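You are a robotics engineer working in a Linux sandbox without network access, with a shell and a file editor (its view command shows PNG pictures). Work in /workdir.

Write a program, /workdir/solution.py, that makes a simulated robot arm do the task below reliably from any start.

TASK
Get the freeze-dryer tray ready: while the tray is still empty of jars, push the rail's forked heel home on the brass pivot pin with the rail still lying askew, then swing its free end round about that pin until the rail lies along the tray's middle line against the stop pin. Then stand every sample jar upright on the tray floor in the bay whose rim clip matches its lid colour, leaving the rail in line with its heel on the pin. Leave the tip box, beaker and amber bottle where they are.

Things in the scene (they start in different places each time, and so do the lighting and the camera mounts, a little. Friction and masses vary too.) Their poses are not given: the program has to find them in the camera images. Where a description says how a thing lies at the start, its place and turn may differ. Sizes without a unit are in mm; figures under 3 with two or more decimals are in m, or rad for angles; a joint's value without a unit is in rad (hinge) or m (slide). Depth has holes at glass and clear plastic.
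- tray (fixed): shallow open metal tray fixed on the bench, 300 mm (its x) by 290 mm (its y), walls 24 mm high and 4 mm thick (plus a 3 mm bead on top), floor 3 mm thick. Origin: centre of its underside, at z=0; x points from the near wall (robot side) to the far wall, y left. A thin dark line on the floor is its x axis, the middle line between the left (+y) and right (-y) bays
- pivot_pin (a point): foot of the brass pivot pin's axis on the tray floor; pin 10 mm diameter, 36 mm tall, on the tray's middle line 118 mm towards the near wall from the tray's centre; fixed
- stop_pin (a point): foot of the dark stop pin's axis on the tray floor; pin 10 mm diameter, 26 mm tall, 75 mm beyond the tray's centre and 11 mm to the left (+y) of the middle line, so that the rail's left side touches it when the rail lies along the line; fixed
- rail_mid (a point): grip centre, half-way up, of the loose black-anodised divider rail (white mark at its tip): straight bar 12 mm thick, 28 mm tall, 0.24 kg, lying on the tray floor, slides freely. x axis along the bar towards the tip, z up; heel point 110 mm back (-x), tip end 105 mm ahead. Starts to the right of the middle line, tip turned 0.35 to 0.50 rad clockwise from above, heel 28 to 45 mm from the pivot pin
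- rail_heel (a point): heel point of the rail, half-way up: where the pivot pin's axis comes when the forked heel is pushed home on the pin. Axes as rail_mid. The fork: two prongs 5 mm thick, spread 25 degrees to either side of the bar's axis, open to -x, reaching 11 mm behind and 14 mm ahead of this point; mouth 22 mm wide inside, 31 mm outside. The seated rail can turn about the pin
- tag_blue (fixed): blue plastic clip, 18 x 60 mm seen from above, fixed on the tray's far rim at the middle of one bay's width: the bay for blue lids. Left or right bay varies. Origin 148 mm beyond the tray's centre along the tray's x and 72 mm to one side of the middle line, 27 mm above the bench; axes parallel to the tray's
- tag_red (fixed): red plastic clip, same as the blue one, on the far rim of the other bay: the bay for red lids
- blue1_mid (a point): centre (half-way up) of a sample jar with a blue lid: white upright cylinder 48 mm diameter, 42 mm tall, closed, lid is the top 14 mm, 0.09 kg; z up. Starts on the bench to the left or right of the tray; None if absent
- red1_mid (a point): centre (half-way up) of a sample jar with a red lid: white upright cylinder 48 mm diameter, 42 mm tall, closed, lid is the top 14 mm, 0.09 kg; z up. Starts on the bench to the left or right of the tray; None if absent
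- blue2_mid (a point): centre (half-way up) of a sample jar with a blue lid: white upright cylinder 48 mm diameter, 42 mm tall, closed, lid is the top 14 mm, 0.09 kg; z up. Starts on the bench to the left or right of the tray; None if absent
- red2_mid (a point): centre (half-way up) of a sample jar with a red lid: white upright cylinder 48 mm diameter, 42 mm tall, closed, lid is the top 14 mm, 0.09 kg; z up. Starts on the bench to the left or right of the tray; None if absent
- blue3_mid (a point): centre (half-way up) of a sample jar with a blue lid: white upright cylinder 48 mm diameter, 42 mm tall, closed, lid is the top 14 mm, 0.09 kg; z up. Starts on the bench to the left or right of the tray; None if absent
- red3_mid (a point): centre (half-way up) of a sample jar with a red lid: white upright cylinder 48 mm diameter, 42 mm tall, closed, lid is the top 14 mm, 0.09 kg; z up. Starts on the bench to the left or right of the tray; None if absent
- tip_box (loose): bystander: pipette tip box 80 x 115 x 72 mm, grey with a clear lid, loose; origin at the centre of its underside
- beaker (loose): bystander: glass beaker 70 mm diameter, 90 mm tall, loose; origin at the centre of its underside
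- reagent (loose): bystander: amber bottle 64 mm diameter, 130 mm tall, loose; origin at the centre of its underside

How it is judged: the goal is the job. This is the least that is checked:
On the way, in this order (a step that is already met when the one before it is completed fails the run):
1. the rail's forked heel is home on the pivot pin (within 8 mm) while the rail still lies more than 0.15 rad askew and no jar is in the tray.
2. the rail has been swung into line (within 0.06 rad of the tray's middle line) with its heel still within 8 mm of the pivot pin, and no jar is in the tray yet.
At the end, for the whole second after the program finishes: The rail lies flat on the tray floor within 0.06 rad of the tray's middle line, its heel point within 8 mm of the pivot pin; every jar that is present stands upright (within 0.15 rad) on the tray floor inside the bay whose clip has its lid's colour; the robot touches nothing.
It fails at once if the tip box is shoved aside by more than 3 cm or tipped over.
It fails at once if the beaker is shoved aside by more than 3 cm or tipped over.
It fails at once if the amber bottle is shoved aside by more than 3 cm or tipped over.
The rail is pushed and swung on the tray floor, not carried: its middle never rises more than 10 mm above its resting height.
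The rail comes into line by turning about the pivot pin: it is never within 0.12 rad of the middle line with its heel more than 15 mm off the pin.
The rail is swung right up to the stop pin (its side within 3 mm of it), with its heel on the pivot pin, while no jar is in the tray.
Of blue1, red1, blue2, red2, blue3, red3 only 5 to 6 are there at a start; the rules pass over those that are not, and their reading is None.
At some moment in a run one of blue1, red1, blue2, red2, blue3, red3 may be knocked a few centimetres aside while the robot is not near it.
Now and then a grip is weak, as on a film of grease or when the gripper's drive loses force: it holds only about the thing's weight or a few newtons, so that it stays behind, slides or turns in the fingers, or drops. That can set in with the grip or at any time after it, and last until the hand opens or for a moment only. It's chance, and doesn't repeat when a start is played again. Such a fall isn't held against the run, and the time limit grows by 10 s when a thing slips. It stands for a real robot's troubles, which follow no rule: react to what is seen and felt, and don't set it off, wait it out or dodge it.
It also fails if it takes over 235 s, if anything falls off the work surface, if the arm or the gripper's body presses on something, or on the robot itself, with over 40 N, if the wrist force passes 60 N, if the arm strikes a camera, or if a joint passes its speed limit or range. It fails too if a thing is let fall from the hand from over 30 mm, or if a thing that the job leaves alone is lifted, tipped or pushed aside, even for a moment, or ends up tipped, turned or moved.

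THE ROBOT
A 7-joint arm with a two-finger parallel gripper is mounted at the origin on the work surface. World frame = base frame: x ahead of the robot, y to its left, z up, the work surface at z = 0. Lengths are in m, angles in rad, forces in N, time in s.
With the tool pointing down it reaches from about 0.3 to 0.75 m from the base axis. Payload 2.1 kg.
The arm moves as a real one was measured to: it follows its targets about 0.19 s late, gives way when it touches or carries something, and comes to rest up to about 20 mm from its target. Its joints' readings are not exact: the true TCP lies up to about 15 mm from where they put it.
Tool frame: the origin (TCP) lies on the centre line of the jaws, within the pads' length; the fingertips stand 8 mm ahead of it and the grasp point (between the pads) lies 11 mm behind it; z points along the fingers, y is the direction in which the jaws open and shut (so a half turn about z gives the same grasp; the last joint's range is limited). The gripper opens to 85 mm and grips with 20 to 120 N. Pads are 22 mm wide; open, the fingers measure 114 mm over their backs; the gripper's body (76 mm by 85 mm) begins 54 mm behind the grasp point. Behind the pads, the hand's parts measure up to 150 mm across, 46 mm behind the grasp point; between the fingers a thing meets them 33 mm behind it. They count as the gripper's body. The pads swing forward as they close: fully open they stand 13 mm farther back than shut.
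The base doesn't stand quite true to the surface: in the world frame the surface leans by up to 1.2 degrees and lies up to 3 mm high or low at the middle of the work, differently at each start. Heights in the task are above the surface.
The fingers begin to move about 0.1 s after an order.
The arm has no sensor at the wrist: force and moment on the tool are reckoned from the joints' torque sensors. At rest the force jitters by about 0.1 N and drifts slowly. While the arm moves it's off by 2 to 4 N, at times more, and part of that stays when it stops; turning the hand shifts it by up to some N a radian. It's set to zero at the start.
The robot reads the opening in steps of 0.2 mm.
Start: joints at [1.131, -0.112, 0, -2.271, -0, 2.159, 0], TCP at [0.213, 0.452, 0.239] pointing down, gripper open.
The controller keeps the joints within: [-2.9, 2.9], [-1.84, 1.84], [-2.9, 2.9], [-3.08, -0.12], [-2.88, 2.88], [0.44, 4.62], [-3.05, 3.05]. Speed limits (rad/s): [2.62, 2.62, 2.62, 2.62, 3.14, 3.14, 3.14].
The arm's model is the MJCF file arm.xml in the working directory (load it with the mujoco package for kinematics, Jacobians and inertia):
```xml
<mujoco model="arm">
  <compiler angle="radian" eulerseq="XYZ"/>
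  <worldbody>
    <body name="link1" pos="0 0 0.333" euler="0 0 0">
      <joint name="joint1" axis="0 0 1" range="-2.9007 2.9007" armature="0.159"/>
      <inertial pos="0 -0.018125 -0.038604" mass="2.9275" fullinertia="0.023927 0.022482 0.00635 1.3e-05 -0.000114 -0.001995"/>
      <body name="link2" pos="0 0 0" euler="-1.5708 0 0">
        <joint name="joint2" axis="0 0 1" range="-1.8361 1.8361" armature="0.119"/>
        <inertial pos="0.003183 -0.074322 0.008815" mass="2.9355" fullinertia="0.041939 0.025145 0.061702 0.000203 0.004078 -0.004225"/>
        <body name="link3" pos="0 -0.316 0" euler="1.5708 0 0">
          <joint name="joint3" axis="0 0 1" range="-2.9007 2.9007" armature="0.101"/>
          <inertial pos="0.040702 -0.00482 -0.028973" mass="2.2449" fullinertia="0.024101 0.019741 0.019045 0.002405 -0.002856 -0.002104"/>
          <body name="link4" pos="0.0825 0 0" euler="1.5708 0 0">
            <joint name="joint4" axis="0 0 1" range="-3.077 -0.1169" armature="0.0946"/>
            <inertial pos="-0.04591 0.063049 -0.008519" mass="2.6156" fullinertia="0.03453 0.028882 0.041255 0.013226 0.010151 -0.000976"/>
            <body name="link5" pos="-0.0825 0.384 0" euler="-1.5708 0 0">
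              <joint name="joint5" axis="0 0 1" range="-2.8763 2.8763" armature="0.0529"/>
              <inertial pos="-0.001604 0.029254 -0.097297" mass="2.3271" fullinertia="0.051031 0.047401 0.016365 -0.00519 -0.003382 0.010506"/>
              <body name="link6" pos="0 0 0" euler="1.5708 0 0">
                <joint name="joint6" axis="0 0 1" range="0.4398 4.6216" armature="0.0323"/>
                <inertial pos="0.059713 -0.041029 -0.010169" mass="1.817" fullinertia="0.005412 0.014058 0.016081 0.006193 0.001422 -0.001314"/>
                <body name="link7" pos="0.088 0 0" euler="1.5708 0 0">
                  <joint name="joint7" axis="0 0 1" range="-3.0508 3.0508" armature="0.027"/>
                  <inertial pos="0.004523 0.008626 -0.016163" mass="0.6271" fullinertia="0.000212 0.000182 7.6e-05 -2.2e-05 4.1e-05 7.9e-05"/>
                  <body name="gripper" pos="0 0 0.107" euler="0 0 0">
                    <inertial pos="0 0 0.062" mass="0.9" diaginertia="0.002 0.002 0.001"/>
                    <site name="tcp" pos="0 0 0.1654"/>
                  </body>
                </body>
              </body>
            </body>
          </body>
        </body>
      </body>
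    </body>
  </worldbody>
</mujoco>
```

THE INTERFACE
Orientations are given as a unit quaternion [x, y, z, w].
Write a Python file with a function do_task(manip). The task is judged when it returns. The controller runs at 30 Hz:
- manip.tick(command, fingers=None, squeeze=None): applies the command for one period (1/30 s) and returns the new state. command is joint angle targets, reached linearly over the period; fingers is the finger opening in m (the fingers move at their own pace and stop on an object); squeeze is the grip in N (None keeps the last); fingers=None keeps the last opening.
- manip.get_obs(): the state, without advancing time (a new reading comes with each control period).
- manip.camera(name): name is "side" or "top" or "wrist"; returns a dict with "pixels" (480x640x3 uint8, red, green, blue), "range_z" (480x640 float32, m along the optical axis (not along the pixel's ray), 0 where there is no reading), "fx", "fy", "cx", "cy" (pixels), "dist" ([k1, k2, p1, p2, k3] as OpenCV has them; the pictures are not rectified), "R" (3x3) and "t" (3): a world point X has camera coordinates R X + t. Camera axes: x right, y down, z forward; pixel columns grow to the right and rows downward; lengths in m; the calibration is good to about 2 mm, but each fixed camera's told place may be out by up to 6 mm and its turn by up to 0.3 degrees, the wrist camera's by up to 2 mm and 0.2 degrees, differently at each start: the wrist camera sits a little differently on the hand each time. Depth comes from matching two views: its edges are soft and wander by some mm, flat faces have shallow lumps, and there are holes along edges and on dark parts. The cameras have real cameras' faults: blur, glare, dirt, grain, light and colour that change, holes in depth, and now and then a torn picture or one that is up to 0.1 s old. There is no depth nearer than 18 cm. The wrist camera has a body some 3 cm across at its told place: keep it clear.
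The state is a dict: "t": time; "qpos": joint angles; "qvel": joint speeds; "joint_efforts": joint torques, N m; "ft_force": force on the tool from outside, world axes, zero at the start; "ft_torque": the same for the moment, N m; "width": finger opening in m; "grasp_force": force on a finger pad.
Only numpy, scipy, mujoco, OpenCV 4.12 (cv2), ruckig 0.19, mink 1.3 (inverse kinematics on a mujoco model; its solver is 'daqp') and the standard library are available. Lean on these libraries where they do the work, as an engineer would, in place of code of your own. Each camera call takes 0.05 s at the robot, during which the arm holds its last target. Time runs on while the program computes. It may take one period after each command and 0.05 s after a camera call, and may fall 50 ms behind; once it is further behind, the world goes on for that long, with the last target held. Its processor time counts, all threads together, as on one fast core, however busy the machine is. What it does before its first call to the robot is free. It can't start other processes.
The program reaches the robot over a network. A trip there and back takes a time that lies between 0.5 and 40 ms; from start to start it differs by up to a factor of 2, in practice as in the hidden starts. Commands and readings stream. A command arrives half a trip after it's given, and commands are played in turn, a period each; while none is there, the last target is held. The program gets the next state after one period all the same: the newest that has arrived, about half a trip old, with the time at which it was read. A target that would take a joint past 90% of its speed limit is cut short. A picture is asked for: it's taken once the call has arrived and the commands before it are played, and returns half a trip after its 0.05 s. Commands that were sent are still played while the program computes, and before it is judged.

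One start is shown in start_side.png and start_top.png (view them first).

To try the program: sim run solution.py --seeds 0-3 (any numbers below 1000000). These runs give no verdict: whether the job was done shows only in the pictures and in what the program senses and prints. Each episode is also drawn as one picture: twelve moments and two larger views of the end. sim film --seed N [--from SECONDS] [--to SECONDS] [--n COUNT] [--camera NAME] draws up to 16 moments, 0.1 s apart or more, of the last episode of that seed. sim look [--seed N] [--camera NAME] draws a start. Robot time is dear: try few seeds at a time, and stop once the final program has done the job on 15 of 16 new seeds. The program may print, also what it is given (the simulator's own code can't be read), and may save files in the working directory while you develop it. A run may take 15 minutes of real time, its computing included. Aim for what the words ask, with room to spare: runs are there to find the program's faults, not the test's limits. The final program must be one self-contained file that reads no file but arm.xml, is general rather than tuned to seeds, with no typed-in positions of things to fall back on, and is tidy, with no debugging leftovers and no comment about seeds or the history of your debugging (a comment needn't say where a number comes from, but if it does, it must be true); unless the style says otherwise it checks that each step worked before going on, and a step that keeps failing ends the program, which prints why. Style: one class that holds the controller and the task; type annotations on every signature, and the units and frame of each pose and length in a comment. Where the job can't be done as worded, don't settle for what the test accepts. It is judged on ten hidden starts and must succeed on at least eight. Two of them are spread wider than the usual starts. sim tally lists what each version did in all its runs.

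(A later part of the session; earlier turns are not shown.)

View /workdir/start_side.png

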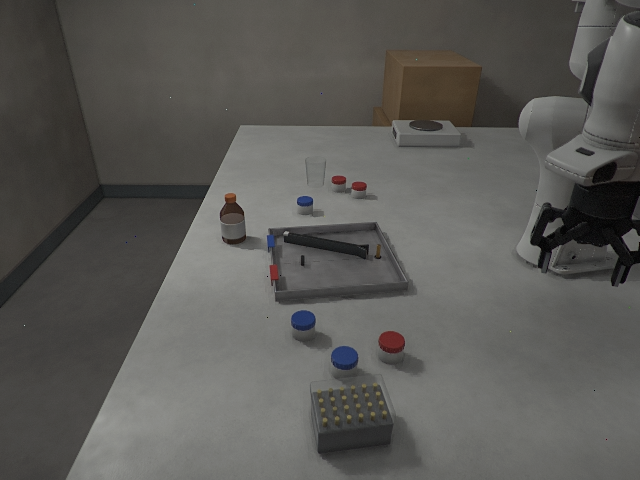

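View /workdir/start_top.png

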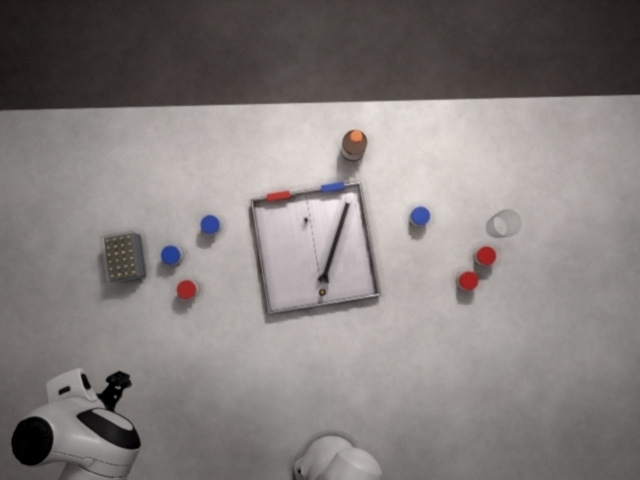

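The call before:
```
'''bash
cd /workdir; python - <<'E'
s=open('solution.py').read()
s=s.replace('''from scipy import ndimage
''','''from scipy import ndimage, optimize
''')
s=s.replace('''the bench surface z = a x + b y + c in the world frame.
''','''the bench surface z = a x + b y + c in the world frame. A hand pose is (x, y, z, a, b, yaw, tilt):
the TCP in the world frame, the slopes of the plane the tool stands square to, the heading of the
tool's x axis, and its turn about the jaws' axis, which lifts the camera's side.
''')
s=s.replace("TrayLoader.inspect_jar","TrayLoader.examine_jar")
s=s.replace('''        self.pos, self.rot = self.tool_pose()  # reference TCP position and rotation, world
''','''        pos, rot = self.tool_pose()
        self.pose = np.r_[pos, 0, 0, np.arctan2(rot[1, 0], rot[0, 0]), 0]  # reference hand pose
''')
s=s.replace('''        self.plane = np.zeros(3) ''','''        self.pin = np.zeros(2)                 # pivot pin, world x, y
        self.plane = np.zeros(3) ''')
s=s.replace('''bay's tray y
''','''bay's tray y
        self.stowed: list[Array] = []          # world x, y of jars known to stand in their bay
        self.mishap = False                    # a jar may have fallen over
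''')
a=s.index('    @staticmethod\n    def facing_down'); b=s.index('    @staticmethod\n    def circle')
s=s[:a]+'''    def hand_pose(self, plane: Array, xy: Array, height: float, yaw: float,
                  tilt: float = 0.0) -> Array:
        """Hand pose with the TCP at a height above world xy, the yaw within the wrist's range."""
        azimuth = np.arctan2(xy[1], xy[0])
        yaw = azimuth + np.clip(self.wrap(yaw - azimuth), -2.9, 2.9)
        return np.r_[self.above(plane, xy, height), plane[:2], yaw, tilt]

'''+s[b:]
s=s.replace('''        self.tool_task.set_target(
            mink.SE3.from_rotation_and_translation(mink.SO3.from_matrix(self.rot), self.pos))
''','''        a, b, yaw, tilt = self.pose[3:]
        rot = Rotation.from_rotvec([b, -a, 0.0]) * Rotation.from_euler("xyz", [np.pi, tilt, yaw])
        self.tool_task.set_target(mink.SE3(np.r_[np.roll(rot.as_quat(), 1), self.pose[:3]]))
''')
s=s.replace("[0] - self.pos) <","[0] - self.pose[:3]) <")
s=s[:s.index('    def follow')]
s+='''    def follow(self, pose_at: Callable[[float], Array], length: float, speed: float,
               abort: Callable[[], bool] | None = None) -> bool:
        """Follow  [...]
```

```text
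===== 46
top tray [ 0.5574 -0.0801  0.0361] 0.45982906222343445
cpu 0.09894539600000019 0.05940171499999991
hole 378 0.0032302192219856307 98 [0.7885 0.0557]
hole 1582 0.011417505251550164 0 [0.5573 0.4523]
hole 644 0.005019460063477865 0 [ 0.5369 -0.4557]
bump [0.6689 0.26  ] 0.03997088110896622 252 0.15022803294287618
bump [ 0.5905 -0.3752] 0.037979112268511486 254 0.06163684678782582
bump [0.5615 0.2523] 0.041700945458293975 254 0.14038725503704058
bump [0.4826 0.2596] 0.03983427445663864 240 0.12902470269608926
bump [ 0.4572 -0.3469] 0.04188111243296322 245 0.10336225756113634
bump [ 0.3609 -0.4429] 0.04059603520826815 213 0.14408310491293802
0.0 tray [ 0.5559 -0.0921  0.009 ] 0.6330083608627319 rail [ 0.4659 -0.1044 -0.4849] 0.8712046146392822 pin [0.0005 0.002 ] 0.44660454988479614 state (array([-0.0305, -0.001 ]), np.float64(-0.4938868235387255)) [ 0.0158 -0.0291 -0.004 ]
cpu 0.229186997
0.0 tray [ 0.5559 -0.0876  0.009 ] 0.34669503569602966 rail [ 0.4661 -0.0999 -0.4684] 0.4677177667617798 pin [-0.0005  0.001 ] 0.8927186131477356 state (array([-0.0312, -0.002 ]), np.float64(-0.47736642906551463)) [ 0.0119 -0.0248 -0.0024]
0.0 jar [ 0.586  -0.3867] [-0.003 -0.004] score 0.92 lid [ 0.0035 -0.0023  0.0418] rough 0.0005 red 0.75
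0.0 jar [ 0.4497 -0.3564] [-0.006 -0.002] score 0.85 lid [-0.0017  0.0003  0.0419] rough 0.0005 red -0.49
===== 50
top tray [0.5494 0.0218 0.137 ] 0.48419779539108276
cpu 0.09913440599999968 0.05878178599999995
hole 379 0.0032402527178888316 122 [0.7761 0.0243]
hole 1587 0.009966893143262823 0 [0.5956 0.4693]
hole 728 0.005173505498542674 0 [ 0.6153 -0.5105]
bump [0.5913 0.2285] 0.03526377914680655 177 0.1877581002441158
bump [ 0.5173 -0.2592] 0.03966605355124035 228 0.23035307827684517
bump [0.51   0.2251] 0.039846869197711604 203 0.1983474595486374
bump [ 0.4746 -0.3837] 0.040854537771316105 245 0.15067793100713311
bump [0.3282 0.3575] 0.037312374194816075 250 0.20880002973548542
0.0 tray [0.5599 0.0128 0.0965] 0.704809844493866 rail [ 0.4728 -0.0175 -0.3112] 0.7973315119743347 pin [0.0025 0.0005] 0.6018784642219543 state (array([-0.0324,  0.0101]), np.float64(-0.40767326494563205)) [ 0.0003 -0.0053  0.0027]
cpu 0.23319683999999974
0.0 tray [0.5629 0.0188 0.1073] 0.35475999116897583 rail [ 0.4758 -0.0135 -0.3112] 0.7872780561447144 pin [-0.001 -0.001] 0.694227397441864 state (array([-0.0354,  0.0083]), np.float64(-0.41849232327440467)) [-0.0009 -0.0028  0.0043]
0.0 jar [ 0.5248 -0.2652] [-0.006 -0.003] score 0.88 lid [ 0.0034 -0.0054  0.0419] rough 0.0005 red 0.64
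0.0 jar [ 0.4821 -0.3887] [-0.006 -0.002] score 0.91 lid [-0.0017 -0.003   0.0419] rough 0.0005 red 0.72
===== 47
top tray [ 0.5552  0.1229 -0.1154] 0.45217618346214294
cpu 0.07916162100000035 0.06056894699999971
hole 431 0.0036244472421230606 102 [ 0.8311 -0.0135]
hole 1552 0.010157981696180762 0 [0.6266 0.4812]
hole 653 0.004984273925469296 0 [ 0.5922 -0.4449]
bump [ 0.6756 -0.1753] 0.03742578030762838 208 0.1880366546666659
bump [0.5968 0.3643] 0.04026946278943465 228 0.0616068767097892
bump [ 0.5371 -0.331 ] 0.04122137279609551 213 0.08685012441799791
bump [0.4804 0.3469] 0.036949181756742645 245 0.12520540959045162
bump [0.3698 0.2943] 0.03902819120523263 230 0.24623570076543924
0.0 tray [ 0.5567  0.1004 -0.1425] 0.6737571954727173 rail [ 0.4749  0.0973 -0.5967] 0.8440677523612976 pin [ 0.0015 -0.002 ] 0.5198240876197815 state (array([-0.0377, -0.0041]), np.float64(-0.4542378768030195)) [ 0.0114 -0.0179 -0.0044]
cpu 0.24079427399999975
0.0 tray [ 0.5552  0.1049 -0.1343] 0.19498655200004578 rail [ 0.4725  0.1008 -0.5901] 0.6923741698265076 pin [0. 0.] 0.06196366995573044 state (array([-0.0395, -0.0025]), np.float64(-0.45574401276031473)) [ 0.0109 -0.0162 -0.0034]
0.0 jar [ 0.5301 -0.352 ] [-0.007 -0.003] score 0.92 lid [0.0004 0.0018 0.042 ] rough 0.0005 red -0.60
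===== 32
top tray [ 0.5379 -0.0709 -0.0469] 0.4693487882614136
cpu 0.0867127860000001 0.060634736999999994
hole 380 0.003206677619559506 101 [ 0.7987 -0.0585]
hole 728 0.005206822833227598 0 [ 0.6123 -0.5102]
hole 1573 0.009894415531504386 0 [0.5849 0.4878]
bump [ 0.7733 -0.0439] 0.029380187677760086 95 0.010473175147031916
bump [ 0.6331 -0.31  ] 0.041673703591077874 256 0.16325872950446196
bump [0.5954 0.1872] 0.038634386328388275 242 0.25562125710977956
bump [0.5891 0.281 ] 0.03797164628630986 229 0.16169351179292749
bump [ 0.5507 -0.3231] 0.04130388665028284 200 0.15777811528751612
bump [ 0.4876 -0.4268] 0.03764957267248827 228 0.11001063532690647
0.0 tray [ 0.5439 -0.0964 -0.0902] 0.734367311000824 rail [ 0.4631 -0.1073 -0.5216] 0.9157841801643372 pin [ 0.0015 -0.0005] 0.6452126502990723 state (array([-0.0411,  0.0007]), np.float64(-0.43140113152057635)) [ 0.0237 -0.0166 -0.0123]
cpu 0.23007974700000045
0.0 tray [ 0.5454 -0.0919 -0.0793] 0.36404603719711304 rail [ 0.4626 -0.1022 -0.5116] 0.4188079833984375 pin [-0.001   0.0005] 0.8622679710388184 state (array([-0.0412,  0.0001]), np.float64(-0.43230795316542237)) [ 0.0213 -0.0131 -0.0079]
0.0 jar [ 0.5512 -0.3501] [-0.007 -0.006] score 0.96 lid [-0.002   0.0036  0.0424] rough 0.0005 red -0.60
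0.0 jar [ 0.4831 -0.4478] [-0.012  0.   ] score 0.82 lid [0.0004 0.0027 0.0423] rough 0.0005 red -0.78
===== 11
top tray [ 0.5545 -0.0524 -0.1262] 0.44549739360809326
cpu 0.07679494899999995 0.06196147799999974
hole 359 0.0031562697913433135 109 [ 0.7907 -0.0491]
hole 1498 0.010135133678295105 0 [0.6087 0.5626]
hole 691 0.005078872304017601 0 [ 0.5779 -0.5032]
bump [ 0.636  -0.3015] 0.03640357981414951 224 0.17347745428527078
bump [0.5373 0.1749] 0.03767093122851319 185 0.3004798579911091
bump [ 0.5123 -0.3276] 0.03766910793988444 218 0.15316315684925622
bump [0.5057 0.4518] 0.03441250157581249 260 0.06944652091039419
bump [ 0.4071 -0.4211] 0.0370261539051903 226 0.15696116976026875
bump [0.3441 0.3646] 0.03725543714309371 252 0.2510731543287104
0.0 tray [ 0.568  -0.0644 -0.1641] 0.7288075685501099 rail [ 0.4783 -0.0722 -0.5679] 0.8029823899269104 pin [-0.0015 -0.0015] 0.49588751792907715 state (array([-0.0375,  0.0063]), np.float64(-0.40376987173854095)) [ 0.0223 -0.0185 -0.0145]
cpu 0.23615257099999987
0.0 tray [ 0.568  -0.0629 -0.1614] 0.4622374176979065 rail [ 0.4768 -0.0691 -0.5579] 0.8446517586708069 pin [-0.0005  0.0005] 0.7174373269081116 state (array([-0.0354,  0.0081]), np.float64(-0.3965623996368075)) [ 0.0224 -0.0159 -0.0121]
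0.0 jar [ 0.5188 -0.3431] [-0.007 -0.005] score 0.89 lid [ 0.     -0.0049  0.0422] rough 0.0005 red -0.58
0.0 jar [ 0.4096 -0.4286] [-0.011  0.003] score 0.96 lid [ 0.0042 -0.0015  0.0422] rough 0.0005 red 0.81
===== 56
top tray [0.5535 0.0212 0.0757] 0.42924898862838745
cpu 0.0783741899999999 0.060550557000000005
hole 383 0.0032309498608320553 95 [0.7753 0.0768]
hole 688 0.005142627965411428 0 [ 0.6034 -0.5317]
hole 1521 0.010053045544245798 0 [0.5764 0.5189]
bump [0.6222 0.2377] 0.039002855011160895 234 0.1814061471878907
bump [ 0.5828 -0.3675] 0.03837238994487337 235 0.12497667963099349
bump [0.5384 0.2538] 0.03595130417154129 208 0.22341111048566464
bump [0.5016 0.3807] 0.03951328291899544 233 0.10236674185239229
bump [ 0.3953 -0.3304] 0.03967204485069141 232 0.24541377612320547
0.0 tray [0.552  0.0122 0.0216] 0.7155836224555969 rail [ 0.4621  0.0001 -0.4188] 0.7539610266685486 pin [0.0015 0.    ] 0.5411514639854431 state (array([-0.0282, -0.0021]), np.float64(-0.4404065465596565)) [ 0.0035 -0.0245  0.0013]
cpu 0.26369854500000045
0.0 tray [0.5535 0.0182 0.0406] 0.34909287095069885 rail [ 0.4629  0.0045 -0.4122] 0.8038157224655151 pin [0.0005 0.    ] 0.7712975144386292 state (array([-0.0281, -0.0025]), np.float64(-0.4527317408457243)) [ 0.0034 -0.0208  0.0029]
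0.0 jar [ 0.5768 -0.3755] [-0.006 -0.005] score 0.94 lid [-0.0031 -0.0161  0.0421] rough 0.0005 red 0.83
0.0 jar [ 0.3903 -0.3334] [-0.005  0.   ] score 0.70 lid [-0.004   0.0038  0.0421] rough 0.0005 red -0.67
===== 37
top tray [ 0.565  -0.0153  0.0613] 0.4187116026878357
cpu 0.0844494349999998 0.0685064320000004
hole 375 0.003238319113938626 105 [ 0.7957 -0.0583]
hole 1560 0.009985801721537513 0 [0.609  0.4691]
hole 754 0.0052796578964899865 0 [ 0.5491 -0.521 ]
bump [ 0.5642 -0.3978] 0.04411001141511495 245 0.09060780032733988
bump [0.4999 0.2695] 0.04314046098450364 257 0.16249757340035187
bump [0.4773 0.4238] 0.041608139187948784 261 0.06800620925851993
bump [ 0.4397 -0.3043] 0.04143532793017363 230 0.21005017921363875
bump [ 0.3568 -0.4389] 0.03972640476148223 228 0.1758939651094702
0.0 tray [ 0.5665 -0.0288  0.0289] 0.6784026622772217 rail [ 0.4778 -0.0439 -0.4332] 0.7747777700424194 pin [ 0.0015 -0.0005] 0.4466548562049866 state (array([-0.0299, -0.0016]), np.float64(-0.4620446632172017)) [ 0.0076 -0.0318 -0.003 ]
cpu 0.24601282099999988
0.0 tray [ 0.568  -0.0258  0.0316] 0.47855889797210693 rail [ 0.4784 -0.0408 -0.4233] 0.74760901927948 pin [-0.001  0.001] 0.8280020356178284 state (array([-0.0318, -0.0009]), np.float64(-0.4548371911154687)) [ 0.0075 -0.0277 -0.0009]
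0.0 jar [ 0.5522 -0.4113] [-0.015 -0.003] score 0.94 lid [-0.0061 -0.0031  0.0422] rough 0.0005 red 0.55
0.0 jar [ 0.4347 -0.3088] [-0.008  0.006] score 0.88 lid [0.0038 0.0049 0.0421] rough 0.0005 red -0.48
===== 28
top tray [ 0.5339 -0.0759 -0.119 ] 0.4518105387687683
cpu 0.08001000099999978 0.06329769900000048
hole 378 0.0032441772605280757 100 [ 0.7901 -0.0243]
hole 1529 0.010204186415580185 0 [0.5428 0.5305]
hole 652 0.0049709842580281105 0 [ 0.5778 -0.465 ]
bump [ 0.5862 -0.3725] 0.03910769710869352 229 0.05707324967853825
bump [0.5573 0.3961] 0.03836170544486307 232 0.08188488929936433
bump [ 0.5211 -0.291 ] 0.039192823073603875 256 0.1486053631031428
bump [0.4903 0.4367] 0.04030888713291797 243 0.05583468155548967
bump [0.4773 0.3377] 0.0411583528295344 270 0.15546092722761792
bump [ 0.43   -0.2845] 0.04127053166390762 283 0.19998975508751796
0.0 tray [ 0.5354 -0.0939 -0.1677] 0.5272749662399292 rail [ 0.445  -0.0868 -0.6399] 0.8756415247917175 pin [ 0.0025 -0.0025] 0.46856406331062317 state (array([-0.0249, -0.006 ]), np.float64(-0.4722487068811798)) [ 0.0241 -0.0118 -0.0055]
cpu 0.24838587200000095
0.0 tray [ 0.5369 -0.0909 -0.1623] 0.3198888599872589 rail [ 0.446  -0.0841 -0.6234] 0.49208223819732666 pin [-0.0005  0.001 ] 0.7673333883285522 state (array([-0.029 , -0.0044]), np.float64(-0.4611378415723557)) [ 0.022  -0.0076 -0.0045]
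0.0 jar [ 0.5832 -0.3885] [-0.006 -0.001] score 0.91 lid [0.0066 0.0046 0.0418] rough 0.0005 red -0.12
0.0 jar [ 0.5181 -0.305 ] [-0.006  0.001] score 0.88 lid [-0.0016  0.0056  0.0419] rough 0.0005 red 0.39
0.0 jar [ 0.431  -0.3025] [-0.002 -0.003] score 0.84 lid [-0.0032  0.0009  0.0418] rough 0.0005 red -0.55
```

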